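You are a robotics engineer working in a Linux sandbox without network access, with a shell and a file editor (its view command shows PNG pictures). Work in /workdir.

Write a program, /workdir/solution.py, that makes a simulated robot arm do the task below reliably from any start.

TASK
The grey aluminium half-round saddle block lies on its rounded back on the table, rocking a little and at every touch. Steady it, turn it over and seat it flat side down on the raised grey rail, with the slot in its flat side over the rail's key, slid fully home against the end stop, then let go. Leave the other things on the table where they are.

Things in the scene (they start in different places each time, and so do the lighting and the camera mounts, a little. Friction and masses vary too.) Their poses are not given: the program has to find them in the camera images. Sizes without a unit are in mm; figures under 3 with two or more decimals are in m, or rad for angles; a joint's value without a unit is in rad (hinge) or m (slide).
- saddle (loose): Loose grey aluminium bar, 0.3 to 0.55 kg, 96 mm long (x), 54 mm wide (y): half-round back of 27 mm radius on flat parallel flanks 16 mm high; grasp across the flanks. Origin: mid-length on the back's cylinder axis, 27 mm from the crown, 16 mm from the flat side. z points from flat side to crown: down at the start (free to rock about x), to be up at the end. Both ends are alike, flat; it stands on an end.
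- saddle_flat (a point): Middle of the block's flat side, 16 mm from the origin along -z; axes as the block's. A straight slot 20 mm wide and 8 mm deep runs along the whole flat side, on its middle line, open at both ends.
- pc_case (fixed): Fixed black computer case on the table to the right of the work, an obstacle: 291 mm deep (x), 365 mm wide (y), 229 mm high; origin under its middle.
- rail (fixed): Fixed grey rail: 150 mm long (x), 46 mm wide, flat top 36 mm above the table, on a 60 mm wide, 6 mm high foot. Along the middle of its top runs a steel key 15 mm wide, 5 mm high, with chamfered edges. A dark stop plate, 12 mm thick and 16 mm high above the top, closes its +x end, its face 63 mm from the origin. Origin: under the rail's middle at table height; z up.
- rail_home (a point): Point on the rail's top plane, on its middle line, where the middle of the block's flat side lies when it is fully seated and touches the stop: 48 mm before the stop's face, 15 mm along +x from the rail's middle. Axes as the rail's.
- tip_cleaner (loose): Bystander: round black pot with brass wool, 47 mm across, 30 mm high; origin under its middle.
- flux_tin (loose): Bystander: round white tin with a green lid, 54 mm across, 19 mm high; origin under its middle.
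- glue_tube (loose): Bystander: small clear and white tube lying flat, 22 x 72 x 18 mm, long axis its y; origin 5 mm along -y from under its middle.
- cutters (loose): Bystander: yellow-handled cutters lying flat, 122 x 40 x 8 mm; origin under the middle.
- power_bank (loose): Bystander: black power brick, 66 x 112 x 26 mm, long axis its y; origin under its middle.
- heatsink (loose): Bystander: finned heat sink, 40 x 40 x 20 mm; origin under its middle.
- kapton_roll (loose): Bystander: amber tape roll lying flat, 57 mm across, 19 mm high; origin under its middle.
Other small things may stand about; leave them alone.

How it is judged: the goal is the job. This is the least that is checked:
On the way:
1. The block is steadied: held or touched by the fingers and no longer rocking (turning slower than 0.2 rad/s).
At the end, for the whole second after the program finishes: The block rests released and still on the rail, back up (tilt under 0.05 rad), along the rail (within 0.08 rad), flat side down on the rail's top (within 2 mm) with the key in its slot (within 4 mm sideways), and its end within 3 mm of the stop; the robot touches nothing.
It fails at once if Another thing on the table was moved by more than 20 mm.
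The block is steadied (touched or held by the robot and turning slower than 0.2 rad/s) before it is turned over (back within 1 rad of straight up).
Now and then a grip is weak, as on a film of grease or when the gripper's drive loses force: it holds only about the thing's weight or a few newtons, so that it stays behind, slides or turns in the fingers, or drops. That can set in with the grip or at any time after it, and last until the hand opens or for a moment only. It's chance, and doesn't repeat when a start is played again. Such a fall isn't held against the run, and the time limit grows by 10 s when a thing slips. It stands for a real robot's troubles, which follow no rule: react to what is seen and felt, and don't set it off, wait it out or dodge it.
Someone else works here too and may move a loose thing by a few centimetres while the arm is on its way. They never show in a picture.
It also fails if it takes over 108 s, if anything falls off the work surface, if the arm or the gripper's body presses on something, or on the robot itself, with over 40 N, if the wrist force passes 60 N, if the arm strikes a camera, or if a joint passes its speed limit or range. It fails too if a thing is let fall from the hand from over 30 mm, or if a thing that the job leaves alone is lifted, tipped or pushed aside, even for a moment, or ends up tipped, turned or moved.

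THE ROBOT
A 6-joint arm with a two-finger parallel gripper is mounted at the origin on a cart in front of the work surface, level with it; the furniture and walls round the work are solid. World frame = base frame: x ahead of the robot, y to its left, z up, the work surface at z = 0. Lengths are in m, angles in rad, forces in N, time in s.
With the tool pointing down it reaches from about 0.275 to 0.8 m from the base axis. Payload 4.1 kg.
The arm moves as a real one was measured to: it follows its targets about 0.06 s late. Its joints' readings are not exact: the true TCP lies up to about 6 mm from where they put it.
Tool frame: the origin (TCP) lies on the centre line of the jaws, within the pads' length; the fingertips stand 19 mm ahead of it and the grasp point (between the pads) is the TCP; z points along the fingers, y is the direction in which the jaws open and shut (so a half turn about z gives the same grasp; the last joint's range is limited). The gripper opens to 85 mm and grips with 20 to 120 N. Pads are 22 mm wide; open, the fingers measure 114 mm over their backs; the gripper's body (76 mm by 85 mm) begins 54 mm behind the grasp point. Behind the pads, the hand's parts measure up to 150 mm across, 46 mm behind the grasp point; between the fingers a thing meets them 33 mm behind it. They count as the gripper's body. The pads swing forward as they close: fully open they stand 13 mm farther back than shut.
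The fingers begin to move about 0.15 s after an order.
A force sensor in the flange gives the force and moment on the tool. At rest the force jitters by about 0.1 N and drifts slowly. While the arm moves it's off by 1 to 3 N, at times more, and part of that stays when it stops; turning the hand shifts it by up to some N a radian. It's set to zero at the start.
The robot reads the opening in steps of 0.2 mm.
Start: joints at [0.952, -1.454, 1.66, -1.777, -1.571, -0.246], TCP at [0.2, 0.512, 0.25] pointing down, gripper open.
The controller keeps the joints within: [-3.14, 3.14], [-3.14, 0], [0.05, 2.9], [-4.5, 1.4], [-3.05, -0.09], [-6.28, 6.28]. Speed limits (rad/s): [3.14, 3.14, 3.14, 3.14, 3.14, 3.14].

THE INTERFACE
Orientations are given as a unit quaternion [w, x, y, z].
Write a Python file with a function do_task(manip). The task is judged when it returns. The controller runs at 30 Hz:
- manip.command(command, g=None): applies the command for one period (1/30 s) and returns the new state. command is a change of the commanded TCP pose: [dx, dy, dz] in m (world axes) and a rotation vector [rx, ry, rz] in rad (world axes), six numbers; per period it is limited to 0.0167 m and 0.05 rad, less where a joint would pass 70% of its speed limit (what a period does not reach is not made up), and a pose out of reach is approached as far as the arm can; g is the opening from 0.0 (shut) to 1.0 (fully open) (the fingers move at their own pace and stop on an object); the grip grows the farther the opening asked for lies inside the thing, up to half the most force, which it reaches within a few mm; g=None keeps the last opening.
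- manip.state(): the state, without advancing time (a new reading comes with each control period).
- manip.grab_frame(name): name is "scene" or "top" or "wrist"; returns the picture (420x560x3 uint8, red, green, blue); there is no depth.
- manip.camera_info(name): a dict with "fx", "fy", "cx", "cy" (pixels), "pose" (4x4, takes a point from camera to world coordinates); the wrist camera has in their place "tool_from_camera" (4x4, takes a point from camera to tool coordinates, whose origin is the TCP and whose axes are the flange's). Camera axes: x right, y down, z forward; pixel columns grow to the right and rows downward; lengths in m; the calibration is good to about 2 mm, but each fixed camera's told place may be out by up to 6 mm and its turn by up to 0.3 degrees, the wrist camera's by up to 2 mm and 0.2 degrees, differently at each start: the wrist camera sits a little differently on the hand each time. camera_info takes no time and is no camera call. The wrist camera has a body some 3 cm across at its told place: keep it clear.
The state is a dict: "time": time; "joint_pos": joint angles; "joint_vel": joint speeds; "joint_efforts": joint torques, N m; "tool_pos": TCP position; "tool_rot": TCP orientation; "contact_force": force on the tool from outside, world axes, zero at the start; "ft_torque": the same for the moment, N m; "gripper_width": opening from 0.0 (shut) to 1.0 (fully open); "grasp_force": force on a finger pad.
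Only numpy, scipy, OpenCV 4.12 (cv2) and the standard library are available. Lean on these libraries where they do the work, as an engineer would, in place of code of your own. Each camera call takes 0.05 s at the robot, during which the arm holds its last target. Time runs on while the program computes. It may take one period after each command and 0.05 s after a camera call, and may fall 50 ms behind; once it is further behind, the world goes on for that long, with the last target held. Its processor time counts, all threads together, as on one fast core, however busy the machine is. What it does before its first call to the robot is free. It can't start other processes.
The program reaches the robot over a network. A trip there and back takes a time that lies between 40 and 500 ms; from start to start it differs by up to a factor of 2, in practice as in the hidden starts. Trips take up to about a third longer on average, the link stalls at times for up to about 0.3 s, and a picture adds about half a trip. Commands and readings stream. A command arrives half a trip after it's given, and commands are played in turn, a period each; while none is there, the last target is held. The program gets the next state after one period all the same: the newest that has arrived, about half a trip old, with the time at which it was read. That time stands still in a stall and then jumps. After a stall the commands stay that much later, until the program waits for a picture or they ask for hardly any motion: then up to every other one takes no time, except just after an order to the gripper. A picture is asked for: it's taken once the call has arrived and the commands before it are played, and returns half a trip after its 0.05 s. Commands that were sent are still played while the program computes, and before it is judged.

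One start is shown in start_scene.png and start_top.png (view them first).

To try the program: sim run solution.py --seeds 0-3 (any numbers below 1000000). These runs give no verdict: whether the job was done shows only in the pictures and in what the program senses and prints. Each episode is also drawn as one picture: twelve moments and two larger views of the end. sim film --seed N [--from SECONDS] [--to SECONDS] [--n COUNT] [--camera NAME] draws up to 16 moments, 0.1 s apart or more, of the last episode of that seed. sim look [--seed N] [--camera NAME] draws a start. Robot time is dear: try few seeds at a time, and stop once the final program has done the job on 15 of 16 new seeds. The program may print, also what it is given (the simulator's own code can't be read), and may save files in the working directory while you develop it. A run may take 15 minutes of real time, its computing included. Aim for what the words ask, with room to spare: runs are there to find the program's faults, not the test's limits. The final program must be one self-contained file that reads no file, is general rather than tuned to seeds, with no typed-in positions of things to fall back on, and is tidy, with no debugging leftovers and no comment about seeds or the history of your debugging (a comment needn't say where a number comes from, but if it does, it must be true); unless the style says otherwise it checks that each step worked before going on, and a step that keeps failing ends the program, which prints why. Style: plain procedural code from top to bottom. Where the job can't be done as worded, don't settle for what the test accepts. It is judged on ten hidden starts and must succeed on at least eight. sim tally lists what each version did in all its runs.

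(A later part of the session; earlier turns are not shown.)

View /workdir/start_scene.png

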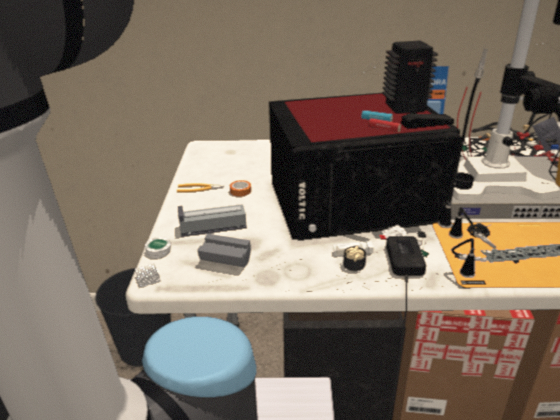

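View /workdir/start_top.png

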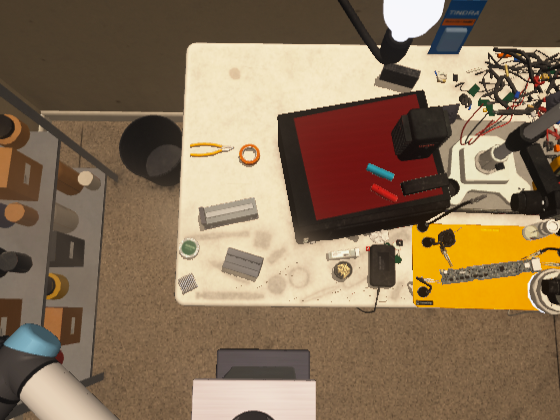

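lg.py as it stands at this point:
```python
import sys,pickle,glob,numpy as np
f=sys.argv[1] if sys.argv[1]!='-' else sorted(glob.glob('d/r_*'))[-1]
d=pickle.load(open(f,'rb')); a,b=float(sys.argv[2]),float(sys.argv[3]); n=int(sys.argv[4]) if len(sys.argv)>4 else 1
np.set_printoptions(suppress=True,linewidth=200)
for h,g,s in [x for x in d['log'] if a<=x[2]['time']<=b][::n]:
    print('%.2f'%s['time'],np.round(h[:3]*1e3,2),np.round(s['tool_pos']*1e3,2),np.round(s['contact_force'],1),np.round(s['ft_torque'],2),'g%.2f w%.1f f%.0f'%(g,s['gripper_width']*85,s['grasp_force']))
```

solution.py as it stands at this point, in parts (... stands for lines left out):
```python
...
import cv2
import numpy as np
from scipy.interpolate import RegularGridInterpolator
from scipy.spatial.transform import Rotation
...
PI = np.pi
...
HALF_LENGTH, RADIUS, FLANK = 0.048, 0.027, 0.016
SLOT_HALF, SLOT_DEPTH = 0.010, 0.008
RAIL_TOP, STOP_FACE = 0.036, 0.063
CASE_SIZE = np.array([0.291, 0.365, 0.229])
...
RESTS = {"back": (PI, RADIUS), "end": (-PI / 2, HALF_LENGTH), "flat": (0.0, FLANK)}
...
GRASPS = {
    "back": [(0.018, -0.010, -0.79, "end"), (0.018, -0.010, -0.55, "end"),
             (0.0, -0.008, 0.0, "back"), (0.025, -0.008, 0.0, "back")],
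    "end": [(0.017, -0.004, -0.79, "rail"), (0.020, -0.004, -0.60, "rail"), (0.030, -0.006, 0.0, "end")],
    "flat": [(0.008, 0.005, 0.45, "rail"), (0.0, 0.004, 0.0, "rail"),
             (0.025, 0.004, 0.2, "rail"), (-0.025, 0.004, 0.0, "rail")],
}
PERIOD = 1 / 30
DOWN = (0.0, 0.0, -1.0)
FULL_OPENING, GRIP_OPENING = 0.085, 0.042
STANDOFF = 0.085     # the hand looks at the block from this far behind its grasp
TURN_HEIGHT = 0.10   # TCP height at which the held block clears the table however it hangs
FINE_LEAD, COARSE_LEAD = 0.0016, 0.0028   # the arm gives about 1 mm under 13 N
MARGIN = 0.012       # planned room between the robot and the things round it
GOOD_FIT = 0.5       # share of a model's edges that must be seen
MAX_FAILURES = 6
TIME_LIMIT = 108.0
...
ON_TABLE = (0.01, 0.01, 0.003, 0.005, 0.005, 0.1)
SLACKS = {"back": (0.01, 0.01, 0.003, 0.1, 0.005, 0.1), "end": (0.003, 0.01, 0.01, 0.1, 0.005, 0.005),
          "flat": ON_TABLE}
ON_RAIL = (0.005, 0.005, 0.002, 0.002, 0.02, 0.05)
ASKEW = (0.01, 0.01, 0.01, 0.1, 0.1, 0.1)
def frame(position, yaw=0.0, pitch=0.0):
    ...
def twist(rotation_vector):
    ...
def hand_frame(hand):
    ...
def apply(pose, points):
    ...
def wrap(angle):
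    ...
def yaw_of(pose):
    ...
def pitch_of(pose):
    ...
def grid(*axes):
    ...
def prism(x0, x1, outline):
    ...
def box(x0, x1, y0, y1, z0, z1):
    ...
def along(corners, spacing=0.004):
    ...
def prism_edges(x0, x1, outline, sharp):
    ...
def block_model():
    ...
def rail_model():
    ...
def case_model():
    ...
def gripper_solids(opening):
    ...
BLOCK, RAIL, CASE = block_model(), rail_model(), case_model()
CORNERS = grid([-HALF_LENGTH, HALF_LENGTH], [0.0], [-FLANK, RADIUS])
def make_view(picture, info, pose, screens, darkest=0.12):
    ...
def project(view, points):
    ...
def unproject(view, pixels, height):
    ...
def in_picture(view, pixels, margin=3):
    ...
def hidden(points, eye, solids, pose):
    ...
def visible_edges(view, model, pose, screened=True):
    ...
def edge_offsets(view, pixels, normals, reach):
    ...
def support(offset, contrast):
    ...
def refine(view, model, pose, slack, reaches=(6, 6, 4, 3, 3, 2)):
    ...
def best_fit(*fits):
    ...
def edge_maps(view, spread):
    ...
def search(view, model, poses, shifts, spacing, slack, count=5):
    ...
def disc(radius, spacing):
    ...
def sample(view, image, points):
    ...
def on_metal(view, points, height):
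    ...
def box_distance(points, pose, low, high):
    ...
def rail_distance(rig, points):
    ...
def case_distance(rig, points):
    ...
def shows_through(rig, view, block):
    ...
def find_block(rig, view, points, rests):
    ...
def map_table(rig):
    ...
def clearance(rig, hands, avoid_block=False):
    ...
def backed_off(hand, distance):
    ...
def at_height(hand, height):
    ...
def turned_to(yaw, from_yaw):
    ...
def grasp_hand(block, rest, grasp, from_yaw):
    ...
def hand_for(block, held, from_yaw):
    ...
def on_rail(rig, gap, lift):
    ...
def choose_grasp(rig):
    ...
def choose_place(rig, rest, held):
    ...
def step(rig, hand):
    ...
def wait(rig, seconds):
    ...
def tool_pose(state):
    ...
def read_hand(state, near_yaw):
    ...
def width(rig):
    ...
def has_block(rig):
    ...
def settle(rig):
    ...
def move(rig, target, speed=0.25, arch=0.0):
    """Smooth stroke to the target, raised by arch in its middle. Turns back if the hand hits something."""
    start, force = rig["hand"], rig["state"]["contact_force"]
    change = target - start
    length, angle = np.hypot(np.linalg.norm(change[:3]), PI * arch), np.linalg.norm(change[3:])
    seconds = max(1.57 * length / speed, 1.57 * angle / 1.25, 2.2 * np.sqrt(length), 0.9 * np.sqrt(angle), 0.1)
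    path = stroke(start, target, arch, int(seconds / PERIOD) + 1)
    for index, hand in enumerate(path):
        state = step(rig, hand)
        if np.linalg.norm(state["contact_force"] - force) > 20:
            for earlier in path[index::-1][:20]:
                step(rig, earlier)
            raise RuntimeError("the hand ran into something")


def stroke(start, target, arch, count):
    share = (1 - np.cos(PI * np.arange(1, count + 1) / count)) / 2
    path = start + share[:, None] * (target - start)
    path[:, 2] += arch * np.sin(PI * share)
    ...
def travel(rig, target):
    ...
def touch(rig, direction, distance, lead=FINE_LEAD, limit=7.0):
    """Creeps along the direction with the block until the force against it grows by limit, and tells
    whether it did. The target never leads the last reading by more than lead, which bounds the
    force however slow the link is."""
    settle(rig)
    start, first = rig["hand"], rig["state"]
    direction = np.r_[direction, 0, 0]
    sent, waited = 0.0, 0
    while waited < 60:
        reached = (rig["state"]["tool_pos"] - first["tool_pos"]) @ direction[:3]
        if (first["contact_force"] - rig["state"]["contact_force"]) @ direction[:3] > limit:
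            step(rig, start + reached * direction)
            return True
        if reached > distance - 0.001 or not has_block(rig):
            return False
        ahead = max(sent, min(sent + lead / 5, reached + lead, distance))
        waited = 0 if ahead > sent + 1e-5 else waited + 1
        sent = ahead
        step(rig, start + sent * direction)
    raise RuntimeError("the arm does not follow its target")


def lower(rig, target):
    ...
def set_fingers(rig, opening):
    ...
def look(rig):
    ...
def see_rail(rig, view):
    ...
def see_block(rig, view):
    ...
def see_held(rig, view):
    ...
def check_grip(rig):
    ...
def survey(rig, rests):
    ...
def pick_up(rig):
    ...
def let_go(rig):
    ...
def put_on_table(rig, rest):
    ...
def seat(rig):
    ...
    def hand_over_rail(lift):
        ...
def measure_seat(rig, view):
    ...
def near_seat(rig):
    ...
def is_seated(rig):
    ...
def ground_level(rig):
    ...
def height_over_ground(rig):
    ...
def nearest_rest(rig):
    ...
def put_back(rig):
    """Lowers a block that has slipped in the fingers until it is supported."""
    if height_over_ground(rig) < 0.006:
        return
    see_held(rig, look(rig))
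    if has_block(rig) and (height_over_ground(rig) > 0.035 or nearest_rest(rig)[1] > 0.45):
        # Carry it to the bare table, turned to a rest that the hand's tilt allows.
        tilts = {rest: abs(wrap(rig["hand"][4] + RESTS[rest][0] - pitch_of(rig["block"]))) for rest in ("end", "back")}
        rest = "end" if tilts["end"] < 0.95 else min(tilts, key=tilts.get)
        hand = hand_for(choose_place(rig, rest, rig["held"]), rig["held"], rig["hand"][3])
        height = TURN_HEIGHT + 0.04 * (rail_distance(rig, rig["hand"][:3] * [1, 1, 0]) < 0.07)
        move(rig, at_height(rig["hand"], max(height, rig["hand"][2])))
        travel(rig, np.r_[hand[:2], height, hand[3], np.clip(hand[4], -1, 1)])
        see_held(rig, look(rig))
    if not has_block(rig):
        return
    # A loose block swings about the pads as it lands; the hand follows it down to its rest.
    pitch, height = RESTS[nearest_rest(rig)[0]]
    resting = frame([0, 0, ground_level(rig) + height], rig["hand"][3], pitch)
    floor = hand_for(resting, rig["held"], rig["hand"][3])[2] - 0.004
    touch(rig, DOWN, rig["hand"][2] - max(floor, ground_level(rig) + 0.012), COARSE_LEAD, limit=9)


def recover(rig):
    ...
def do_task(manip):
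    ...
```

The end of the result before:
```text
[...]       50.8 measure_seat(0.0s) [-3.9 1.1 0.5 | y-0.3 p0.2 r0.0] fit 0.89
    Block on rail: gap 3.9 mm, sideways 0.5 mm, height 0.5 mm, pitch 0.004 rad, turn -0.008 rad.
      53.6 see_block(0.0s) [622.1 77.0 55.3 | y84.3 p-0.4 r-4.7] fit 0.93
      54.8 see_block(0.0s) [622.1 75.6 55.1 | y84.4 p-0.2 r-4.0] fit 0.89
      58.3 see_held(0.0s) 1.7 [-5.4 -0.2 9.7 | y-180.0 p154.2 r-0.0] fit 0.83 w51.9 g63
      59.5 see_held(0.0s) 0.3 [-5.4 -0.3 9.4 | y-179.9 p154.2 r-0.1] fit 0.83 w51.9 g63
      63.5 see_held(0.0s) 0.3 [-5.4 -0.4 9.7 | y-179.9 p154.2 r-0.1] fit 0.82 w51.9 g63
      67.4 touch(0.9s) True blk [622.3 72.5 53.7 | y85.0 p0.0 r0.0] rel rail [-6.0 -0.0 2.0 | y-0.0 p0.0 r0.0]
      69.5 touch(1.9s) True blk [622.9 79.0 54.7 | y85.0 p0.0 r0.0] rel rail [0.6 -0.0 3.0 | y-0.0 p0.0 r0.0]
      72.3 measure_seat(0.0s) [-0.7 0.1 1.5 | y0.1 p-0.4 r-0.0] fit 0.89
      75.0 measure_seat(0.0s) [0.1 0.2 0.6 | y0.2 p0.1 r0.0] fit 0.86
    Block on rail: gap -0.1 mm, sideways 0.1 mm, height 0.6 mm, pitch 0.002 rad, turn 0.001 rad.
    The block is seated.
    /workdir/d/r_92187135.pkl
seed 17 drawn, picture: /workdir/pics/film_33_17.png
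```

```bash
cd /workdir; python3 - <<'E'
import pickle,numpy as np
d=pickle.load(open('d/r_92187135.pkl','rb'))
F=np.array([s['contact_force'] for h,g,s in d['log']]); t=np.array([s['time'] for h,g,s in d['log']])
i=np.linalg.norm(F,axis=1).argmax(); print(t[i],F[i])
import os; os.system('python3 lg.py d/r_92187135.pkl %f %f 2'%(t[i]-.7,t[i]+.8))
E
sim film --seed 17 --from 38 --to 45 --n 8 --camera wrist
```

```text
22.72 [454.81  27.48  67.97] [454.59  27.51  69.91] [ 0.8 -2.8 -4.4] [-1.35  1.31  0.11] g0.49 w52.7 f64
22.78 [454.81  27.48  67.63] [454.59  27.5   69.34] [ 0.7 -2.9 -4.7] [-1.36  1.33  0.11] g0.49 w52.7 f64
22.85 [454.81  27.48  67.06] [454.58  27.53  68.69] [ 0.4 -2.6 -4.5] [-1.39  1.33  0.1 ] g0.49 w52.7 f64
22.92 [454.81  27.48  66.42] [454.57  27.51  68.06] [ 0.4 -3.1 -4.6] [-1.39  1.33  0.1 ] g0.49 w52.7 f64
22.98 [454.81  27.48  65.79] [454.57  27.53  67.73] [ 0.8 -2.8 -4.9] [-1.37  1.34  0.12] g0.49 w52.7 f64
23.05 [454.81  27.48  65.46] [454.58  27.53  67.54] [ 0.6 -3.  -4.3] [-1.29  1.3   0.15] g0.49 w52.7 f64
23.12 [454.81  27.48  65.26] [454.8   27.5   67.38] [-0.6 -2.7  3. ] [-0.36  0.62  0.32] g0.49 w52.7 f65
23.18 [454.81  27.48  66.71] [455.12  27.49  67.22] [-2.1 -2.8 12.2] [ 0.87 -0.09  0.56] g1.00 w52.7 f65
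23.25 [454.81  27.48  66.71] [455.46  27.49  67.05] [-3.8 -2.9 21.7] [ 2.21 -0.69  0.8 ] g1.00 w52.7 f66
23.32 [454.81  27.48  66.71] [455.77  27.45  66.96] [-5.4 -2.7 27.9] [ 3.14 -1.08  0.99] g1.00 w52.7 f67
23.38 [454.81  27.48  66.71] [455.9   27.45  66.92] [-6.  -2.9 30.6] [ 3.54 -1.23  1.07] g1.00 w52.7 f67
23.45 [454.81  27.48  66.71] [455.87  27.47  67.06] [-0.4 -3.3 18.5] [ 1.75 -0.97  0.25] g1.00 w52.7 f66
23.52 [454.81  27.48  66.71] [455.31  27.34  67.26] [ 2.4 -3.   4.3] [-0.1  -0.16 -0.12] g1.00 w52.7 f65
23.58 [454.81  27.48  66.71] [455.24  27.34  67.27] [ 2.8 -3.   5. ] [-0.11 -0.27 -0.16] g1.00 w52.7 f65
23.65 [454.81  27.48  66.71] [454.88  27.45  66.83] [ 0.9 -2.9 -0.8] [-0.79  0.81  0.13] g1.00 w59.7 f0
23.72 [454.81  27.48  66.71] [454.81  27.5   66.73] [ 1.1 -3.  -0.6] [-0.74  0.79  0.12] g1.00 w69.1 f0
23.78 [454.81  27.48  66.71] [454.81  27.48  66.71] [ 1.  -3.4 -0.5] [-0.75  0.75  0.12] g1.00 w78.2 f0
23.85 [454.81  27.48  66.71] [454.82  27.49  66.71] [ 1.  -3.3 -0.5] [-0.76  0.78  0.13] g1.00 w84.7 f0
23.92 [454.68  27.33  66.91] [454.82  27.48  66.71] [ 1.  -3.1 -0.4] [-0.75  0.78  0.11] g1.00 w85.0 f0
23.98 [453.62  26.13  68.53] [454.81  27.49  66.71] [ 1.  -3.1 -0.6] [-0.73  0.77  0.12] g1.00 w85.0 f0
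24.05 [451.55  23.79  71.67] [454.83  27.48  66.72] [ 1.  -3.1 -0.3] [-0.73  0.79  0.12] g1.00 w85.0 f0
24.12 [448.59  20.45  76.18] [454.8   27.51  66.7 ] [ 1.  -3.1 -0.4] [-0.77  0.79  0.12] g1.00 w85.0 f0
24.18 [444.9   16.28  81.8 ] [454.77  27.45  66.74] [ 1.1 -3.1 -0.8] [-0.74  0.79  0.12] g1.00 w85.0 f0
23.4167 [-5.9866745  -2.71786213 31.62796569]
picture: /workdir/pics/part_4_17.png
```

```bash
cd /workdir; python3 - <<'E'
s=open('solution.py').read()
def rep(a,b,new):
    global s
    i=s.index(a); j=s.index(b,i) if b else len(s)
    s=s[:i]+new+s[j:]
def sub(a,b):
    global s
    assert s.count(a)==1,(a,s.count(a)); s=s.replace(a,b)
rep('''    start, first = rig["hand"], rig["state"]''',"def lower",'''    start, force = rig["hand"], rig["state"]["contact_force"]
    direction = np.r_[direction, 0, 0]
    sent, stuck = 0.0, 0
    while True:
        reached = (rig["state"]["tool_pos"] - start[:3]) @ direction[:3]
        if (force - rig["state"]["contact_force"]) @ direction[:3] > limit or stuck * PERIOD > 2:
            step(rig, start + reached * direction)
            return True
        if reached > distance - 0.001 or not has_block(rig):
            return False
        ahead = max(sent, min(sent + lead / 5, reached + lead, distance))
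        stuck = 0 if ahead > sent + 2e-5 else stuck + 1
        sent = ahead
        step(rig, start + sent * direction)


''')
sub('''    if height_over_ground(rig) < 0.006:
        return''','''    if height_over_ground(rig) < 0.006 and nearest_rest(rig)[1] < 0.1:
        return''')
open('solution.py','w').write(s)
E
sed -n '48,$p' solution.py | awk 'NR>=1' | sed -n '95,420p'
```

```bash
cd /workdir; sed -n '466,$p' solution.py; awk 'length>120{print FILENAME": "FNR}' solution.py
```

```text
    edges, solids = [], []
    for x0, x1, half, z0, z1 in parts:
        outline = [(-half, z0), (-half, z1), (half, z1), (half, z0)]
        edges.append(prism_edges(x0, x1, outline, outline if z0 == 0 else outline[1:3]))
        solids.append(box(x0, x1, -half, half, z0, z1))
    return {"edges": np.vstack(edges), "solids": solids, "name": "rail", "key": edges[2]}


def case_model():
    x, y, height = CASE_SIZE * [0.5, 0.5, 1]
    outline = [(-y, 0), (-y, height), (y, height), (y, 0), (-y, 0)]
    return {"edges": prism_edges(-x, x, outline, outline[:4])[::3],
            "solids": [box(-x, x, -y, y, 0, height)], "name": "case"}


def gripper_solids(opening):
    """Palm, links and fingers in tool coordinates: what the gripper hides from its camera."""
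    half = opening / 2 - 0.001
    tip = 0.021 - 0.013 * (opening / FULL_OPENING) ** 3
    link = prism(-0.018, 0.018, [(0.008, -0.08), (0.1, -0.08), (0.1, tip - 0.043), (half + 0.006, tip - 0.043)])
    finger = box(-0.013, 0.013, half, half + 0.016, -0.045, tip)
    mirror = np.array([1, -1, 1, 1])
    return [box(-0.04, 0.02, -0.08, 0.08, -0.1, -0.067), link, link * mirror, finger, finger * mirror]


BLOCK, RAIL, CASE = block_model(), rail_model(), case_model()
CORNERS = grid([-HALF_LENGTH, HALF_LENGTH], [0.0], [-FLANK, RADIUS])


# ---------------------------------------------------------------- vision

def make_view(picture, info, pose, screens, darkest=0.12):
    """A picture prepared for fitting. screens: (solids, pose), by name, of what may hide things.
    darkest: the least brightness of grey metal, as a share of the table's."""
    red, green, blue = cv2.split(picture.astype(np.float32))
    light = (red + green + blue) / 3
    table = light >= np.percentile(light, 90)
    white = np.median(light[table])
    # Hue tells metal from a shadow on the table that is just as dark.
    hue = blue - red * np.median(blue[table] / red[table])
    layers = cv2.merge([cv2.GaussianBlur(light, (0, 0), 0.7), 3 * cv2.GaussianBlur(hue, (0, 0), 1.2)])
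    share = cv2.medianBlur(light, 3) / white
    saturation = cv2.cvtColor(cv2.blur(picture, (3, 3)), cv2.COLOR_RGB2HSV)[..., 1] / 255
    return {"layers": layers, "brightness": share, "metal": (share > darkest) & (share < 0.85) & (saturation < 0.36),
            "pose": pose, "inverse": np.linalg.inv(pose), "screens": screens, "maps": {},
            "focal": np.array([info["fx"], info["fy"]]), "centre": np.array([info["cx"], info["cy"]])}


def project(view, points):
    local = apply(view["inverse"], points)
    return local[..., :2] / np.maximum(local[..., 2:], 0.01) * view["focal"] + view["centre"]


def unproject(view, pixels, height):
    rays = np.c_[(pixels - view["centre"]) / view["focal"], np.ones(len(pixels))] @ view["pose"][:3, :3].T
    eye = view["pose"][:3, 3]
    return eye + rays * (height - eye[2]) / rays[:, 2:]


def in_picture(view, pixels, margin=3):
    size = np.array(view["layers"].shape[1::-1])
    return np.all((pixels > margin) & (pixels < size - 1 - margin), axis=-1)


def hidden(points, eye, solids, pose):
    """Which points have one of the convex solids between them and the eye."""
    inverse = np.linalg.inv(pose)
    points = apply(inverse, points)
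    rays = apply(inverse, eye) - points
    result = np.zeros(len(points), bool)
    for planes in solids:
        rate = rays @ planes[:, :3].T + 1e-12
        crossing = (planes[:, 3] - 0.0002 - points @ planes[:, :3].T) / rate
        result |= np.where(rate < 0, crossing, 0).max(1).clip(0) < np.where(rate > 0, crossing, 1).min(1)
    return result


def visible_edges(view, model, pose, screened=True):
    """The edge points the camera should see: in the model's frame, their normals in the
    picture, and their shares of the fit."""
    edges, eye = model["edges"], view["pose"][:3, 3]
    if model["name"] == "block":
        _, y, z = apply(np.linalg.inv(pose), eye)
        spread = np.arccos(min(1.0, RADIUS / np.hypot(y, z)))
        for angle in np.arctan2(z, y) + np.array([-spread, spread]):
            if np.sin(angle) > 0:
                rim = RADIUS * np.cos(angle), RADIUS * np.sin(angle)
                edges = np.vstack([edges, along([(-HALF_LENGTH, *rim), (HALF_LENGTH, *rim)], 0.005)])
    points = apply(pose, edges[:, :3])
    pixels = project(view, points)
    step = project(view, points + 0.001 * edges[:, 3:] @ pose[:3, :3].T) - pixels
    length = np.linalg.norm(step, axis=1)
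    keep = ~hidden(points, eye, model["solids"], pose) & (length > 0.3 * np.median(length))
    if screened:
        keep &= in_picture(view, pixels)
        for name, (solids, place) in view["screens"].items():
            if name != model["name"]:
                keep[keep] = ~hidden(points[keep], eye, solids, place)
    edges, points, length = edges[keep], points[keep], length[keep]
    normals = np.c_[-step[keep, 1], step[keep, 0]] / length[:, None]

    # An edge with the model on both its sides often has no contrast, and counts for less.
    across = np.cross(points - eye, edges[:, 3:] @ pose[:3, :3].T)
    across *= 0.001 / np.linalg.norm(across, axis=1)[:, None]
    beyond = eye + 4 * (np.vstack([points + across, points - across]) - eye)
    inner = hidden(beyond, eye, model["solids"], pose).reshape(2, -1).all(0)
    shares = length * np.where(inner, 0.25, 1)
    # The long edges must not drown the ends, which alone fix the position along the part.
    lengthwise = np.abs(edges[:, 3]) > 0.9
    shares /= np.sqrt(np.where(lengthwise, shares @ lengthwise, shares @ ~lengthwise))
    return edges[:, :3], normals, shares / max(shares.sum(), 1e-9)


def edge_offsets(view, pixels, normals, reach):
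    """Distance along each normal to the likeliest edge within reach, and its contrast (0 to 1)."""
    steps = np.arange(-reach - 2, reach + 3, dtype=np.float32)
    profile = 0
    for shift in (-1.5, 0.0, 1.5):
        at = (pixels + shift * normals[:, ::-1] * [1, -1])[:, None] + steps[:, None] * normals[:, None]
        profile = profile + cv2.remap(view["layers"], at.astype(np.float32), None, cv2.INTER_LINEAR,
                                      borderMode=cv2.BORDER_REPLICATE) / 3
    slope = np.linalg.norm(profile[:, 2:] - profile[:, :-2], axis=2)
    before, middle, after = slope[:, :-2], slope[:, 1:-1], slope[:, 2:]
    contrast = np.clip((middle - 3.5) / (profile[:, 2:-2, 0] + 20) / 0.18, 0, 1)
    contrast *= (middle >= before) & (middle >= after)
    place = steps[2:-2] + 0.5 * (after - before) / np.maximum(2 * middle - before - after, 1e-3)
    best = np.arange(len(pixels)), np.argmax(contrast * np.exp(-np.minimum(place / reach, 9) ** 2), axis=1)
    return np.clip(place[best], -reach, reach), contrast[best]


def support(offset, contrast):
    return np.sqrt(contrast) * np.exp(-(offset / 2) ** 2)


def refine(view, model, pose, slack, reaches=(6, 6, 4, 3, 3, 2)):
    """Slides the model's edges onto the picture's. Returns the pose and the share of edges seen."""
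    start, slack = pose, np.array(slack)
    for turn, reach in enumerate(reaches):
        if turn % 3 == 0:
            local, normals, shares = visible_edges(view, model, pose)
            if len(local) < 20:
                return pose, 0.0
        points = apply(pose, local)
        pixels = project(view, points)
        offset, contrast = edge_offsets(view, pixels, normals, reach)
        nudged = project(view, points[:, None] + 1e-4 * pose[:3, :3].T)
        shift = np.einsum("nak,nk->na", nudged - pixels[:, None], normals) / 1e-4
        weight = 0.5 * np.sqrt(contrast) / (1 + (offset / (0.4 * reach)) ** 2)
        drift = np.linalg.inv(start) @ pose
        drift = np.r_[drift[:3, 3], Rotation.from_matrix(drift[:3, :3]).as_rotvec()]
        rows = np.vstack([np.c_[shift, np.cross(local, shift)] * weight[:, None], np.diag(1 / slack)])
        change = np.linalg.lstsq(rows, np.r_[offset * weight, -drift / slack], rcond=None)[0]
        pose = pose @ frame(change[:3]) @ twist(change[3:])
    return pose, shares @ support(offset, contrast)


def best_fit(*fits):
    return max(fits, key=lambda fit: fit[1])


def edge_maps(view, spread):
    """For 8 directions: is there an edge across that direction within about spread / 2 pixels?"""
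    if spread not in view["maps"]:
        dx, dy = (cv2.Sobel(view["layers"], cv2.CV_32F, *order, scale=0.25) for order in ((1, 0), (0, 1)))
        xx, yy, xy = (cv2.blur(p[..., 0] + p[..., 1], (3, 3)) for p in (dx * dx, dy * dy, dx * dy))
        contrast = np.clip((np.sqrt(np.abs(xx + yy)) - 4) / (view["layers"][..., 0] + 20) / 0.25, 0, 1)
        cos, sin = (part / (xx + yy + 1) for part in (xx - yy, 2 * xy))
        kernel = cv2.getStructuringElement(cv2.MORPH_ELLIPSE, (spread, spread))
        maps = []
        for angle in np.arange(8) * PI / 4:
            match = np.clip(3 * (cos * float(np.cos(angle)) + sin * float(np.sin(angle))) - 1.7, 0, 1)
            maps.append(cv2.blur(cv2.dilate(contrast * match, kernel), (spread, spread)))
        view["maps"][spread] = np.array(maps)
    return view["maps"][spread]


def search(view, model, poses, shifts, spacing, slack, count=5):
    """Best fit among the poses, each moved by each of the shifts (world axes, about spacing apart)."""
    if len(shifts) == 0:
        return poses[0], 0.0
    middle = shifts.mean(0)
    distance = np.linalg.norm(poses[0][:3, 3] + middle - view["pose"][:3, 3])
    spread = int(np.clip(1.2 * spacing * view["focal"][0] / distance, 3, 11)) | 1
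    maps = edge_maps(view, spread)
    fx, fy, cx, cy = np.r_[view["focal"], view["centre"] + 0.5].astype(np.float32)
    moves = np.einsum("ij,nj->in", view["inverse"][:3, :3], shifts).astype(np.float32)[..., None]
    narrow = np.ptp(shifts, axis=0).max() < 0.04    # only then is the same hidden for all shifts
    ranked = []
    for pose in poses:
        local, normals, shares = (part[::2] for part in visible_edges(view, model, frame(middle) @ pose, narrow))
        bins = np.round(np.arctan2(normals[:, 1], normals[:, 0]) * 8 / PI).astype(int) % 8
        x, y, z = apply(view["inverse"] @ pose, local).T.astype(np.float32)[:, None] + moves
        columns = np.clip(x / z * fx + cx, 0, maps.shape[2] - 1).astype(np.int32)
        rows = np.clip(y / z * fy + cy, 0, maps.shape[1] - 1).astype(np.int32)
        scores = np.einsum("ij,j->i", maps[bins, rows, columns], shares)
        ranked.append((scores.max(), frame(shifts[scores.argmax()]) @ pose))
    ranked.sort(key=lambda item: -item[0])
    reaches = (spread + 1, spread, (spread + 3) // 2, 3, 3, 2)
    return best_fit(*(refine(view, model, pose, slack, reaches) for _, pose in ranked[:count]))


def disc(radius, spacing):
    """Level shifts within radius."""
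    steps = spacing * np.arange(-round(radius / spacing), round(radius / spacing) + 1)
    shifts = grid(steps, steps, [0.0])
    return shifts[np.linalg.norm(shifts, axis=1) <= radius]


def sample(view, image, points):
    """The image's values where the points are seen; zero outside the picture."""
    pixels = project(view, points)
    inside = in_picture(view, pixels)
    pixels = (pixels * inside[..., None] + 0.5).astype(int)
    return image[pixels[..., 1], pixels[..., 0]] * inside


def on_metal(view, points, height):
    """Those points of the table over which the picture shows a patch of grey metal at that height."""
    patch = points[:, None] + disc(0.016, 0.008) + [0, 0, height]
    return points[sample(view, view["metal"], patch).mean(1) > 0.8]


def box_distance(points, pose, low, high):
    local = apply(np.linalg.inv(pose), points)
    return np.linalg.norm(local - np.clip(local, low, high), axis=-1)


def rail_distance(rig, points):
    return box_distance(points, rig["rail"], (-0.075, -0.027, -0.01), (0.075, 0.027, 0.048))


def case_distance(rig, points):
    """The case counts as 3 cm higher than it is, for the things that lie on it."""
    return box_distance(points, rig["case"], CASE_SIZE * [-0.5, -0.5, -1], CASE_SIZE * [0.5, 0.5, 1] + [0, 0, 0.03])


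def shows_through(rig, view, block):
    """How plainly the rail's key is seen where a block at this pose would hide it."""
    local, normals, _ = visible_edges(view, {**RAIL, "edges": RAIL["key"]}, rig["rail"])
    points = apply(rig["rail"], local)
    behind = hidden(points, view["pose"][:3, 3], BLOCK["solids"], block)
    if behind.sum() < 10:
        return 0.0
    return support(*edge_offsets(view, project(view, points[behind]), normals[behind], 3)).mean()


def find_block(rig, view, points, rests):
    """Looks for the block in each of the rests, over the given points of the table or the rail.
    Returns its pose, the fit and the rest."""
    fits = []
    to_rail = rail_distance(rig, points)
    for rest in rests:
        pitch, height = RESTS[rest]
        yaws = np.arange(0, 2 * PI if rest == "end" else PI, PI / 24)
        places = [(points[to_rail > 0.008], height, SLACKS[rest])]
        if len(rests) > 1:
            places.append((points[to_rail == 0], height + RAIL_TOP + 0.002, ASKEW))
        for where, z, slack in places:
            poses = [frame([0, 0, z], yaw, pitch) for yaw in yaws]
            block, fit = search(view, BLOCK, poses, on_metal(view, where, z), 0.005, slack)
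            body = apply(block, grid(np.linspace(-0.04, 0.04, 9), np.linspace(-0.02, 0.02, 5), [0.0]))
            fit *= sample(view, view["metal"], body).mean()
            # Flat side down it shows little but its outline, which is easier to match by chance.
            fits.append((block, fit - 0.1 * (rest == "flat") - 0.5 * shows_through(rig, view, block), rest))
    return best_fit(*fits)


def map_table(rig):
    """Finds the case, the rail, the block and the bare table with the top camera."""
    picture = rig["manip"].grab_frame("top")
    info = rig["manip"].camera_info("top")
    view = make_view(picture, info, np.array(info["pose"]), {}, darkest=0.33)

    red = picture[..., 0] > 1.6 * picture[..., 1:].max(2) + 10
    _, _, stats, centres = cv2.connectedComponentsWithStats(red.astype(np.uint8))
    if len(stats) < 2:
        raise RuntimeError("the computer case is not in sight")
    lid = unproject(view, centres[[1 + stats[1:, cv2.CC_STAT_AREA].argmax()]], CASE_SIZE[2])[0]
    poses = [frame(lid * [1, 1, 0], yaw) for yaw in np.arange(0, PI, PI / 48)]
    rig["case"], fit = search(view, CASE, poses, disc(0.07, 0.007), 0.007, ON_TABLE)
    if fit < GOOD_FIT - 0.1:
        raise RuntimeError("the computer case is not in sight")

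    axes = np.arange(0.2, 0.95, 0.005), np.arange(-0.6, 0.6, 0.005)
    points = grid(*axes, [0.0])
    shape = len(axes[0]), len(axes[1])
    # Stains on the table are pale and soft-edged; things are dark or have sharp edges.
    smooth = cv2.morphologyEx(view["brightness"], cv2.MORPH_GRADIENT, np.ones((3, 3))) < 0.19
    bare = sample(view, (view["brightness"] > 0.58) & smooth, points) & (case_distance(rig, points) > 0)
    open_ground = cv2.blur(bare.reshape(shape).astype(np.float32), (31, 31)).ravel() > 0.38
    reach = np.linalg.norm(points, axis=1)
    ground = points[open_ground & (reach > 0.3) & (reach < 0.8) & (case_distance(rig, points) > 0.02)]

    poses = [frame([0, 0, 0], yaw) for yaw in np.arange(0, PI, PI / 32)]
    grey = sample(view, view["metal"], ground[:, None] + disc(0.03, 0.01) + [0, 0, RAIL_TOP]).mean(1)
    rail, _ = search(view, RAIL, poses, ground[grey > 0.1], 0.005, ON_TABLE, 10)
    # The stop is the darker end.
    plate = grid([0.064, 0.067, 0.07], np.linspace(-0.014, 0.014, 5), [0.048])
    ends = [rail, rail @ twist([0, 0, PI])]
    rail = min(ends, key=lambda end: sample(view, view["layers"][..., 0], apply(end, plate)).mean())
    rig["rail"], fit = search(view, RAIL, [rail], disc(0.012, 0.002), 0.002, ON_TABLE)
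    if fit < GOOD_FIT:
        raise RuntimeError("the rail is not in sight")
    rig["block"], fit, rig["rest"] = find_block(rig, view, ground, ["back"])
    if fit < GOOD_FIT:
        raise RuntimeError("the block is not in sight")

    bare &= rail_distance(rig, points) > 0
    # The block's own place, with its shadow, is bare once it is lifted.
    to_block = box_distance(points, rig["block"], (-HALF_LENGTH, -RADIUS, -1), (HALF_LENGTH, RADIUS, 1))
    patches = cv2.connectedComponents((~bare).reshape(shape).astype(np.uint8))[1].ravel()
    far_reaching = np.isin(patches, patches[to_block > 0.06])
    bare |= (to_block < 0.025) | (np.isin(patches, patches[to_block < 0.01]) & ~far_reaching)
    bare = bare.reshape(shape).astype(np.uint8)

    # "room" is the distance to a thing or to the table's edge, "things" to a thing alone.
    outline = max(cv2.findContours(bare, cv2.RETR_EXTERNAL, cv2.CHAIN_APPROX_SIMPLE)[0], key=cv2.contourArea)
    table = cv2.fillConvexPoly(np.zeros_like(bare), cv2.convexHull(outline), 1)
    for name, free in (("room", bare), ("things", bare | (cv2.erode(table, np.ones((5, 5))) == 0))):
        distance = 0.005 * cv2.distanceTransform(free.astype(np.uint8), cv2.DIST_L2, 5)
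        rig[name] = RegularGridInterpolator(axes, distance, bounds_error=False, fill_value=0.0)


# ---------------------------------------------------------------- planning

def clearance(rig, hands, avoid_block=False):
```

```text

def clearance(rig, hands, avoid_block=False):
    """Least room between the robot, as a set of spheres, and the things, for each hand pose."""
    hands = np.atleast_2d(hands)
    axes = Rotation.from_euler("ZY", hands[:, 3:]).as_matrix() * [1, -1, -1]
    spheres = [(0, side * y, z, r) for side in (-1, 1)
               for y, z, r in ((0.048, -0.004, 0.011), (0.054, -0.03, 0.018), (0.055, -0.065, 0.024))]
    spheres += [(0, 0, -z, 0.046) for z in (0.10, 0.15, 0.20)]
    spheres += [(*rig["camera"]["tool_from_camera"][:3, 3], 0.025)]
    spheres = np.array(spheres)
    centres = hands[:, None, :3] + np.einsum("nij,kj->nki", axes, spheres[:, :3])
    radii = spheres[:, 3]
    gaps = [case_distance(rig, centres) - radii, rail_distance(rig, centres) - radii + 0.008]
    # The small things on the table are at most 3 cm high.
    above = np.maximum(centres[..., 2] - 0.03, 0)
    gaps.append(np.hypot(rig["things"](centres[..., :2]), above) - radii + 0.008)
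    if avoid_block:
        gaps.append(box_distance(centres, rig["block"], (-0.048, -0.027, -0.016), (0.048, 0.027, 0.027)) - radii)

    # The wrist joints lie 254 mm behind the TCP, 100 mm on from there, and 134 mm aside.
    wrist = hands[:, :3] - 0.254 * axes[:, :, 2]
    distance = np.linalg.norm(wrist[:, :2], axis=1)
    heading = np.arctan2(wrist[:, 1], wrist[:, 0]) - np.arcsin(np.minimum(0.134 / distance, 1))
    left = np.c_[-np.sin(heading), np.cos(heading), np.zeros(len(hands))]
    outward = np.cross(axes[:, :, 2], left)
    outward /= np.linalg.norm(outward, axis=1)[:, None]
    knuckle = wrist - 0.1 * outward
    links = np.stack([wrist + 0.02 * outward, knuckle, knuckle - 0.08 * left, knuckle - 0.15 * left], 1)
    gaps.append(case_distance(rig, links) - 0.06)
    gaps.append(np.linalg.norm(links[:, 1:] - centres[:, -1:], axis=2) - 0.065)
    span = np.linalg.norm(knuckle - 0.134 * left - [0, 0, 0.163], axis=1)
    gaps.append(np.c_[0.79 - span, span - 0.2, distance - 0.23])
    return np.hstack(gaps).min(1)


def backed_off(hand, distance):
    return np.r_[hand[:3] - distance * hand_frame(hand)[:3, 2], hand[3:]]


def at_height(hand, height):
    return np.r_[hand[:2], height, hand[3:]]


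def turned_to(yaw, from_yaw):
    """The yaw, reached the short way round unless a large turn would wind the last joint too far."""
    yaw = from_yaw + wrap(yaw - from_yaw)
    return yaw - 2 * PI * np.sign(yaw) * (abs(yaw) > 4.9 and abs(yaw - from_yaw) > 0.5)


def grasp_hand(block, rest, grasp, from_yaw):
    """Hand pose for the grasp of the block."""
    x, z, tilt, _ = grasp
    yaw = turned_to(yaw_of(block), from_yaw)
    level = frame(block[:3, 3], yaw, pitch_of(block))
    return np.r_[apply(level, [x, 0, z]), yaw, tilt + wrap(pitch_of(block) - RESTS[rest][0])]


def hand_for(block, held, from_yaw):
    """Hand pose that puts the block, held as given in tool coordinates, at the block pose."""
    pose = block @ np.linalg.inv(held) @ np.diag([1.0, -1.0, -1.0, 1.0])
    hand = np.r_[0, 0, 0, turned_to(yaw_of(pose), from_yaw), pitch_of(pose)]
    hand[:3] = block[:3, 3] - hand_frame(hand)[:3, :3] @ held[:3, 3]
    return hand


def on_rail(rig, gap, lift):
    """The block's pose gap short of the stop and lift above its seat."""
    return rig["rail"] @ frame([STOP_FACE - HALF_LENGTH - gap, 0, RAIL_TOP + FLANK + lift])


def choose_grasp(rig):
    """The best grasp of the block for which there is room. Turns rig["block"] end for end to suit."""
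    rest = rig["rest"]
    blocks = [rig["block"]] + [rig["block"] @ twist([0, 0, PI])] * (rest != "end")
    options = []
    for rank, grasp in enumerate(GRASPS[rest]):
        for block in blocks:
            hand = grasp_hand(block, rest, grasp, rig["hand"][3])
            room = clearance(rig, [backed_off(hand, d) for d in (0, 0.04, STANDOFF)]).min()
            if room > MARGIN / 2 and abs(hand[4]) < 1.1:
                turn = abs(wrap(hand[3] - yaw_of(rig["rail"]))) if rest == "flat" else 0
                away = case_distance(rig, backed_off(hand, 0.25)[:3])
                options.append((rank + turn - away + 2 * (room < MARGIN), grasp, block))
    if not options:
        raise RuntimeError("there is no room to grasp the block")
    _, grasp, rig["block"] = min(options, key=lambda option: option[0])
    return grasp


def choose_place(rig, rest, held):
    """A block pose on the bare table, with room to let go there and for the next grasp."""
    pitch, height = RESTS[rest]
    spots = rig["hand"][:3] * [1, 1, 0] + disc(0.2, 0.02)
    costs = 0.15 * np.linalg.norm(spots[:, :2] - rig["hand"][:2], axis=1) - rig["room"](spots[:, :2]).clip(0, 0.11)
    spots = spots[np.argsort(costs)[:6]]
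    options = []
    for yaw in np.arange(0, 2 * PI, PI / 8):
        block = frame([0, 0, height], yaw, pitch)
        release = hand_for(block, held, rig["hand"][3])
        regrasp = grasp_hand(block, rest, GRASPS[rest][0], release[3])
        hands = np.array([backed_off(hand, d) for hand in (release, regrasp) for d in (0, STANDOFF)])
        turning = abs(release[3] - rig["hand"][3]) + abs(turned_to(yaw_of(rig["rail"]), release[3]) - release[3])
        shifted = hands + np.pad(spots, ((0, 0), (0, 2)))[:, None]
        rooms = clearance(rig, shifted.reshape(-1, 5)).reshape(len(spots), -1).min(1)
        for rank, (spot, room) in enumerate(zip(spots, rooms)):
            if room > MARGIN:
                options.append((0.05 * rank + 0.3 * turning - 40 * min(room, 0.04), frame(spot) @ block))
    if not options:
        raise RuntimeError("there is no room to put the block down")
    return min(options, key=lambda option: option[0])[1]


# ---------------------------------------------------------------- moving and sensing

def step(rig, hand):
    """Commands the hand pose for one period."""
    turn = hand_frame(hand)[:3, :3] @ hand_frame(rig["hand"])[:3, :3].T
    change = np.r_[hand[:3] - rig["hand"][:3], Rotation.from_matrix(turn).as_rotvec()]
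    rig["state"] = rig["manip"].command(change, rig["opening"] / FULL_OPENING)
    rig["hand"] = np.array(hand)
    if has_block(rig):
        rig["block"] = tool_pose(rig["state"]) @ rig["held"]
    return rig["state"]


def wait(rig, seconds):
    for _ in range(round(seconds / PERIOD)):
        step(rig, rig["hand"])


def tool_pose(state):
    pose = frame(state["tool_pos"])
    pose[:3, :3] = Rotation.from_quat(state["tool_rot"], scalar_first=True).as_matrix()
    return pose


def read_hand(state, near_yaw):
    pose = tool_pose(state) @ np.diag([1.0, -1.0, -1.0, 1.0])
    return np.r_[pose[:3, 3], near_yaw + wrap(yaw_of(pose) - near_yaw), pitch_of(pose)]


def width(rig):
    return rig["state"]["gripper_width"] * FULL_OPENING


def has_block(rig):
    return rig["opening"] < FULL_OPENING and width(rig) > GRIP_OPENING + 0.004 and rig["state"]["grasp_force"] > 0.1


def settle(rig):
    """Waits until the readings show the arm at rest at its target. A force holds it a little
    off the target, so more is allowed the longer it waits."""
    for waited in range(75):
        error = np.abs(read_hand(rig["state"], rig["hand"][3]) - rig["hand"]) * [1, 1, 1, 0.2, 0.2]
        if error.max() < 0.001 + 0.002 * waited * PERIOD and np.abs(rig["state"]["joint_vel"]).max() < 0.02:
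            return
        step(rig, rig["hand"])
    rig["hand"] = read_hand(rig["state"], rig["hand"][3])
    raise RuntimeError("the arm does not reach its target")


def move(rig, target, speed=0.25, arch=0.0):
    """Smooth stroke to the target, raised by arch in its middle. Turns back if the hand hits something."""
    start, force = rig["hand"], rig["state"]["contact_force"]
    change = target - start
    length, angle = np.hypot(np.linalg.norm(change[:3]), PI * arch), np.linalg.norm(change[3:])
    seconds = max(1.57 * length / speed, 1.57 * angle / 1.25, 2.2 * np.sqrt(length), 0.9 * np.sqrt(angle), 0.1)
    path = stroke(start, target, arch, int(seconds / PERIOD) + 1)
    for index, hand in enumerate(path):
        state = step(rig, hand)
        if np.linalg.norm(state["contact_force"] - force) > 20:
            for earlier in path[index::-1][:20]:
                step(rig, earlier)
            raise RuntimeError("the hand ran into something")


def stroke(start, target, arch, count):
    share = (1 - np.cos(PI * np.arange(1, count + 1) / count)) / 2
    path = start + share[:, None] * (target - start)
    path[:, 2] += arch * np.sin(PI * share)
    return path


def travel(rig, target):
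    """Moves to the target over the lowest arch that keeps the robot clear."""
    empty = rig["opening"] == FULL_OPENING
    needed = min(MARGIN, clearance(rig, [rig["hand"], target], empty).min() - 0.003)
    for arch in (0.0, 0.03, 0.06, 0.12, 0.2):
        if clearance(rig, stroke(rig["hand"], target, arch, 25), empty).min() > needed:
            return move(rig, target, arch=arch)
    raise RuntimeError("there is no clear way for the arm")


def touch(rig, direction, distance, lead=FINE_LEAD, limit=7.0):
    """Creeps along the direction with the block until the force against it grows by limit, and tells
    whether it did. The target never leads the last reading by more than lead, which bounds the
    force however slow the link is."""
    settle(rig)
    start, force = rig["hand"], rig["state"]["contact_force"]
    direction = np.r_[direction, 0, 0]
    sent, stuck = 0.0, 0
    while True:
        reached = (rig["state"]["tool_pos"] - start[:3]) @ direction[:3]
        if (force - rig["state"]["contact_force"]) @ direction[:3] > limit or stuck * PERIOD > 2:
            step(rig, start + reached * direction)
            return True
        if reached > distance - 0.001 or not has_block(rig):
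            return False
        ahead = max(sent, min(sent + lead / 5, reached + lead, distance))
        stuck = 0 if ahead > sent + 2e-5 else stuck + 1
        sent = ahead
        step(rig, start + sent * direction)


def lower(rig, target):
    """Lines up over the target and feels the way down to it, as the block may slip at any time."""
    move(rig, at_height(target, rig["hand"][2]), 0.05)
    if touch(rig, DOWN, rig["hand"][2] - target[2], COARSE_LEAD):
        raise RuntimeError("the block touched down too early")


def set_fingers(rig, opening):
    """Opens the fingers or closes them on the block, and waits until they have done so."""
    rig["opening"] = opening
    for _ in range(60):
        state = step(rig, rig["hand"])
        if abs(width(rig) - opening) < 0.002 or (opening < FULL_OPENING and state["grasp_force"] > 25):
            return


def look(rig):
    """A view through the wrist camera, with the arm at rest."""
    wait(rig, 0.13)
    picture = rig["manip"].grab_frame("wrist")
    rig["state"] = rig["manip"].state()
    settle(rig)
    tool = tool_pose(rig["state"])
    screens = {"gripper": (gripper_solids(width(rig)), tool), "rail": (RAIL["solids"], rig["rail"])}
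    return make_view(picture, rig["camera"], tool @ rig["camera"]["tool_from_camera"], screens)


def see_rail(rig, view):
    """Finds the rail again near its last place. Tells whether it did."""
    poses = [rig["rail"] @ frame([0, 0, z], yaw) for yaw in (-0.03, 0, 0.03) for z in (-0.003, 0, 0.003)]
    rail, fit = best_fit(refine(view, RAIL, rig["rail"], ON_TABLE),
                         search(view, RAIL, poses, disc(0.018, 0.002), 0.002, ON_TABLE))
    if fit > GOOD_FIT + 0.1:
        rig["rail"] = frame(rail[:3, 3], yaw_of(rail))
        view["screens"]["rail"] = RAIL["solids"], rig["rail"]
    return fit > GOOD_FIT + 0.1


def see_block(rig, view):
    """Finds the resting block again near its last place. Returns how far it was from there."""
    old = rig["block"]
    slack = SLACKS[rig["rest"]] if abs(old[2, 3] - RESTS[rig["rest"]][1]) < 0.008 else ASKEW
    poses = [frame(old[:3, 3], yaw) @ frame(-old[:3, 3]) @ old for yaw in np.arange(-0.56, 0.57, 0.07)]
    block, fit = best_fit(refine(view, BLOCK, old, slack), search(view, BLOCK, poses, disc(0.06, 0.004), 0.004, slack))
    if fit < GOOD_FIT:
        raise RuntimeError("the block is not where it was seen")
    rig["block"] = block
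    return np.linalg.norm(block[:3, 3] - old[:3, 3]) + 0.05 * abs(wrap(yaw_of(block) - yaw_of(old)))


def see_held(rig, view):
    """Finds the block in the hand. Returns how far its corners have shifted there; inf if not seen."""
    if not has_block(rig):
        return np.inf
    tool, old = tool_pose(rig["state"]), rig["held"]
    # Taken off its round back, the block keeps some roll between the pads.
    rolls = np.linspace(-0.16, 0.16, 5) if rig["rest"] == "back" else [0.0]
    slack = np.array([0.005, 0.002, 0.005, 0.005 + max(rolls) / 2, 0.05, 0.005])
    block, fit = best_fit(*(refine(view, BLOCK, tool @ old @ twist([roll, 0, 0]), slack) for roll in rolls))
    if fit < 0.68:
        poses = [tool @ twist([0, pitch, 0]) @ old for pitch in np.arange(-2, 2.01, 0.08)]
        shifts = disc(0.048, 0.003)[:, [0, 2, 1]] @ tool[:3, :3].T
        other, other_fit = search(view, BLOCK, poses, shifts, 0.003, slack, 12)
        if other_fit > fit + 0.1:
            block, fit = other, other_fit
    if fit < GOOD_FIT:
        return np.inf
    turn = pitch_of(np.linalg.inv(tool @ old) @ block)
    if abs(turn) < 0.035:
        # So small a turn is within the noise; the pitch it had on the table is better known.
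        block, _ = refine(view, BLOCK, block @ twist([0, -turn, 0]), slack * [1, 1, 1, 1, 0.02, 1])
    rig["block"], rig["held"] = block, np.linalg.inv(tool) @ block
    view["screens"]["block"] = BLOCK["solids"], block
    return np.linalg.norm((apply(rig["held"], CORNERS) - apply(old, CORNERS))[:, ::2], axis=1).max()


def check_grip(rig):
    """Makes sure that the block sits in the hand as it did, and returns the view."""
    view = look(rig)
    if see_held(rig, view) > 0.006:
        raise RuntimeError("the block slipped in the fingers")
    return view


# ---------------------------------------------------------------- the steps of the job

def survey(rig, rests):
    """Looks down on the block's last place, if need be from higher up, and finds how it rests."""
    near = rig["block"][:3, 3] * [1, 1, 0]
    yaw = rig["hand"][3]
    for height, radius in ((0.16, 0.1), (0.27, 0.22)):
        hands = [np.r_[near[0], near[1] + aside, height, yaw, 0] for aside in (0, 0.03, -0.03, 0.06, -0.06)]
        travel(rig, hands[np.minimum(clearance(rig, hands), 2 * MARGIN).argmax()])
        view = look(rig)
        see_rail(rig, view)
        points = near + disc(radius, 0.005)
        points = points[(rig["room"](points[:, :2]) > 0.01) | (rail_distance(rig, points) < 0.04)]
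        block, fit, rest = find_block(rig, view, points, rests)
        if fit > GOOD_FIT + 0.05:
            rig["block"], rig["rest"] = block, rest
            return
        yaw -= 1.2 * np.sign(yaw)
    raise RuntimeError("the block is not in sight")


def pick_up(rig):
    """Steadies and grips the block and lifts it clear. Returns where the grasp leads."""
    grasp = choose_grasp(rig)
    travel(rig, backed_off(grasp_hand(rig["block"], rig["rest"], grasp, rig["hand"][3]), STANDOFF))
    distance = STANDOFF
    for _ in range(6):
        moved = see_block(rig, look(rig))
        hand = grasp_hand(rig["block"], rig["rest"], grasp, rig["hand"][3])
        if clearance(rig, hand)[0] < 0:
            raise RuntimeError("the block has moved to where this grasp has no room")
        if moved > (0.016 if distance == STANDOFF else 0.006):
            if distance < STANDOFF:
                move(rig, backed_off(rig["hand"], STANDOFF - distance))
            distance = STANDOFF
        elif distance == STANDOFF:
            distance = 0.04
        else:
            break
        move(rig, backed_off(hand, distance), 0.12)
    else:
        raise RuntimeError("the block does not stay in one place")
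    move(rig, hand, 0.05)
    rig["held"] = np.linalg.inv(hand_frame(hand)) @ frame(rig["block"][:3, 3], hand[3], pitch_of(rig["block"]))
    set_fingers(rig, GRIP_OPENING)
    wait(rig, 0.4)
    if abs(width(rig) - 2 * RADIUS) > 0.004 or rig["state"]["grasp_force"] < 25:
        raise RuntimeError("the fingers have no firm hold on the flanks")
    move(rig, at_height(hand, hand[2] + 0.015), 0.06)
    check_grip(rig)
    return grasp[3]


def let_go(rig):
    set_fingers(rig, FULL_OPENING)
    if width(rig) < FULL_OPENING - 0.005:
        raise RuntimeError("the fingers do not open")
    move(rig, backed_off(rig["hand"], STANDOFF), 0.15)


def put_on_table(rig, rest):
    """Turns the held block to the rest and sets it down on the bare table."""
    place = choose_place(rig, rest, rig["held"])
    move(rig, at_height(rig["hand"], max(TURN_HEIGHT, rig["hand"][2])))
    travel(rig, at_height(hand_for(place, rig["held"], rig["hand"][3]), TURN_HEIGHT))
    check_grip(rig)
    lower(rig, hand_for(frame([0, 0, 0.009]) @ place, rig["held"], rig["hand"][3]))
    if not touch(rig, DOWN, 0.017):
        raise RuntimeError("the block did not meet the table")
    rig["rest"] = rest
    let_go(rig)


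def seat(rig):
    """Turns the held block flat side down, lowers it over the key and slides it to the stop."""
    def hand_over_rail(lift):
        return hand_for(on_rail(rig, 0.006, lift), rig["held"], rig["hand"][3])

    hover = hand_over_rail(0.05)
    if abs(hover[4] - rig["hand"][4]) > 0.5:
        move(rig, at_height(rig["hand"], max(TURN_HEIGHT, rig["hand"][2])))
        travel(rig, np.r_[rig["hand"][:3], hover[3:]])
        check_grip(rig)
    move(rig, at_height(rig["hand"], hover[2]))
    travel(rig, hover)
    for lift in (0.028, 0.007):
        if not see_rail(rig, check_grip(rig)):
            raise RuntimeError("the rail is not where it was seen")
        lower(rig, hand_over_rail(lift))
    if not touch(rig, DOWN, 0.012):
        raise RuntimeError("the block did not meet the rail")
    if rig["hand"][2] > hand_over_rail(0.006)[2]:
        raise RuntimeError("the block stands on the key")
    move(rig, at_height(rig["hand"], rig["hand"][2] + 0.001))
    if not touch(rig, rig["rail"][:3, 0], 0.013):
        raise RuntimeError("the block did not meet the stop")
    move(rig, rig["hand"] - np.r_[0.0002 * rig["rail"][:3, 0] + [0, 0, 0.0007], 0, 0])
    wait(rig, 0.15)
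    rig["rest"] = "flat"
    let_go(rig)


def measure_seat(rig, view):
    """The block's pose relative to its seat, from one view of it lying flat on the rail."""
    view["screens"]["block"] = BLOCK["solids"], on_rail(rig, 0.001, 0)
    if not see_rail(rig, view):
        raise RuntimeError("the rail is not where it was seen")
    home = on_rail(rig, 0, 0)
    poses = [home @ frame([0, 0, z], yaw) for yaw in np.arange(-0.15, 0.16, 0.05) for z in (0, 0.004)]
    shifts = grid(np.arange(-0.03, 0.002, 0.0015), np.arange(-0.009, 0.01, 0.0015), [0.0]) @ home[:3, :3].T
    block, fit = search(view, BLOCK, poses, shifts, 0.0015, ON_RAIL)
    if fit < GOOD_FIT:
        raise RuntimeError("the block is not seen on the rail")
    rig["block"] = block
    return np.linalg.inv(home) @ block


def near_seat(rig):
    return rig["rest"] == "flat" and np.linalg.norm(rig["block"][:3, 3] - on_rail(rig, 0, 0)[:3, 3]) < 0.015


def is_seated(rig):
    """Checks the block on the rail from the stop's end and from the side that faces the robot."""
    home = on_rail(rig, 0, 0)
    errors = []
    for turn in (0, PI / 2 * np.sign(home[1, 0])):
        yaw = turned_to(yaw_of(home) + turn, rig["hand"][3])
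        travel(rig, backed_off(np.r_[home[:3, 3], yaw, 0.47], 0.075))
        errors.append(measure_seat(rig, look(rig)))
    from_end, from_side = errors
    side, turn = from_end[1, 3], yaw_of(from_end)
    gap, height, pitch = -from_side[0, 3], from_side[2, 3], pitch_of(from_side)
    print(f"Block on rail: gap {gap * 1e3:.1f} mm, sideways {side * 1e3:.1f} mm, "
          f"height {height * 1e3:.1f} mm, pitch {pitch:.3f} rad, turn {turn:.3f} rad.")
    return gap < 0.002 and abs(side) < 0.0032 and height < 0.0035 and abs(pitch) < 0.05 and abs(turn) < 0.06


def ground_level(rig):
    """Height of what is under the held block: the table, or the rail."""
    return RAIL_TOP * (rail_distance(rig, apply(rig["block"], CORNERS) * [1, 1, 0]).min() < 0.02)


def height_over_ground(rig):
    return apply(rig["block"], CORNERS)[:, 2].min() - ground_level(rig)


def nearest_rest(rig):
    """The rest that the held block is closest to, and the angle to it."""
    angles = {rest: abs(wrap(pitch_of(rig["block"]) - pitch)) for rest, (pitch, _) in RESTS.items()}
    return min(angles.items(), key=lambda item: item[1])


def put_back(rig):
    """Lowers a block that has slipped in the fingers until it is supported."""
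    if height_over_ground(rig) < 0.006 and nearest_rest(rig)[1] < 0.1:
        return
    see_held(rig, look(rig))
    if has_block(rig) and (height_over_ground(rig) > 0.035 or nearest_rest(rig)[1] > 0.45):
        # Carry it to the bare table, turned to a rest that the hand's tilt allows.
        tilts = {rest: abs(wrap(rig["hand"][4] + RESTS[rest][0] - pitch_of(rig["block"]))) for rest in ("end", "back")}
        rest = "end" if tilts["end"] < 0.95 else min(tilts, key=tilts.get)
        hand = hand_for(choose_place(rig, rest, rig["held"]), rig["held"], rig["hand"][3])
        height = TURN_HEIGHT + 0.04 * (rail_distance(rig, rig["hand"][:3] * [1, 1, 0]) < 0.07)
        move(rig, at_height(rig["hand"], max(height, rig["hand"][2])))
        travel(rig, np.r_[hand[:2], height, hand[3], np.clip(hand[4], -1, 1)])
        see_held(rig, look(rig))
    if not has_block(rig):
        return
    # A loose block swings about the pads as it lands; the hand follows it down to its rest.
    pitch, height = RESTS[nearest_rest(rig)[0]]
    resting = frame([0, 0, ground_level(rig) + height], rig["hand"][3], pitch)
    floor = hand_for(resting, rig["held"], rig["hand"][3])[2] - 0.004
    touch(rig, DOWN, rig["hand"][2] - max(floor, ground_level(rig) + 0.012), COARSE_LEAD, limit=9)


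def recover(rig):
    """After a failed step: puts the block down if it is still in the hand, lets go, and looks for it."""
    if has_block(rig):
        put_back(rig)
    if rig["opening"] < FULL_OPENING:
        let_go(rig)
    move(rig, at_height(rig["hand"], max(rig["hand"][2], 0.13)))
    survey(rig, list(RESTS))


def do_task(manip):
    state = manip.state()
    camera = dict(manip.camera_info("wrist"))
    camera["tool_from_camera"] = np.array(camera["tool_from_camera"])
    rig = {"manip": manip, "state": state, "hand": read_hand(state, 0.0), "opening": FULL_OPENING,
           "camera": camera}
    failures, failed = 0, False
    while failures < MAX_FAILURES:
        try:
            if "things" not in rig:
                map_table(rig)
                survey(rig, ["back"])
            elif failed:
                recover(rig)
            failed = False
            if near_seat(rig):
                if rig["state"]["time"] > TIME_LIMIT - 8:
                    print("The block is on the rail, with no time left to check it.")
                    return
                if is_seated(rig):
                    print("The block is seated.")
                    return
                if rig["state"]["time"] > TIME_LIMIT - 12:
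                    print("Giving up: the block is not seated, and there is no time to seat it again.")
                    return
            goal = pick_up(rig)
            if goal == "rail":
                seat(rig)
            else:
                put_on_table(rig, goal)
        except RuntimeError as reason:
            failures, failed = failures + 1, True
            print(f"At {rig['state']['time']:.0f} s: {reason}.")
    print("Giving up: too many steps have failed.")
```

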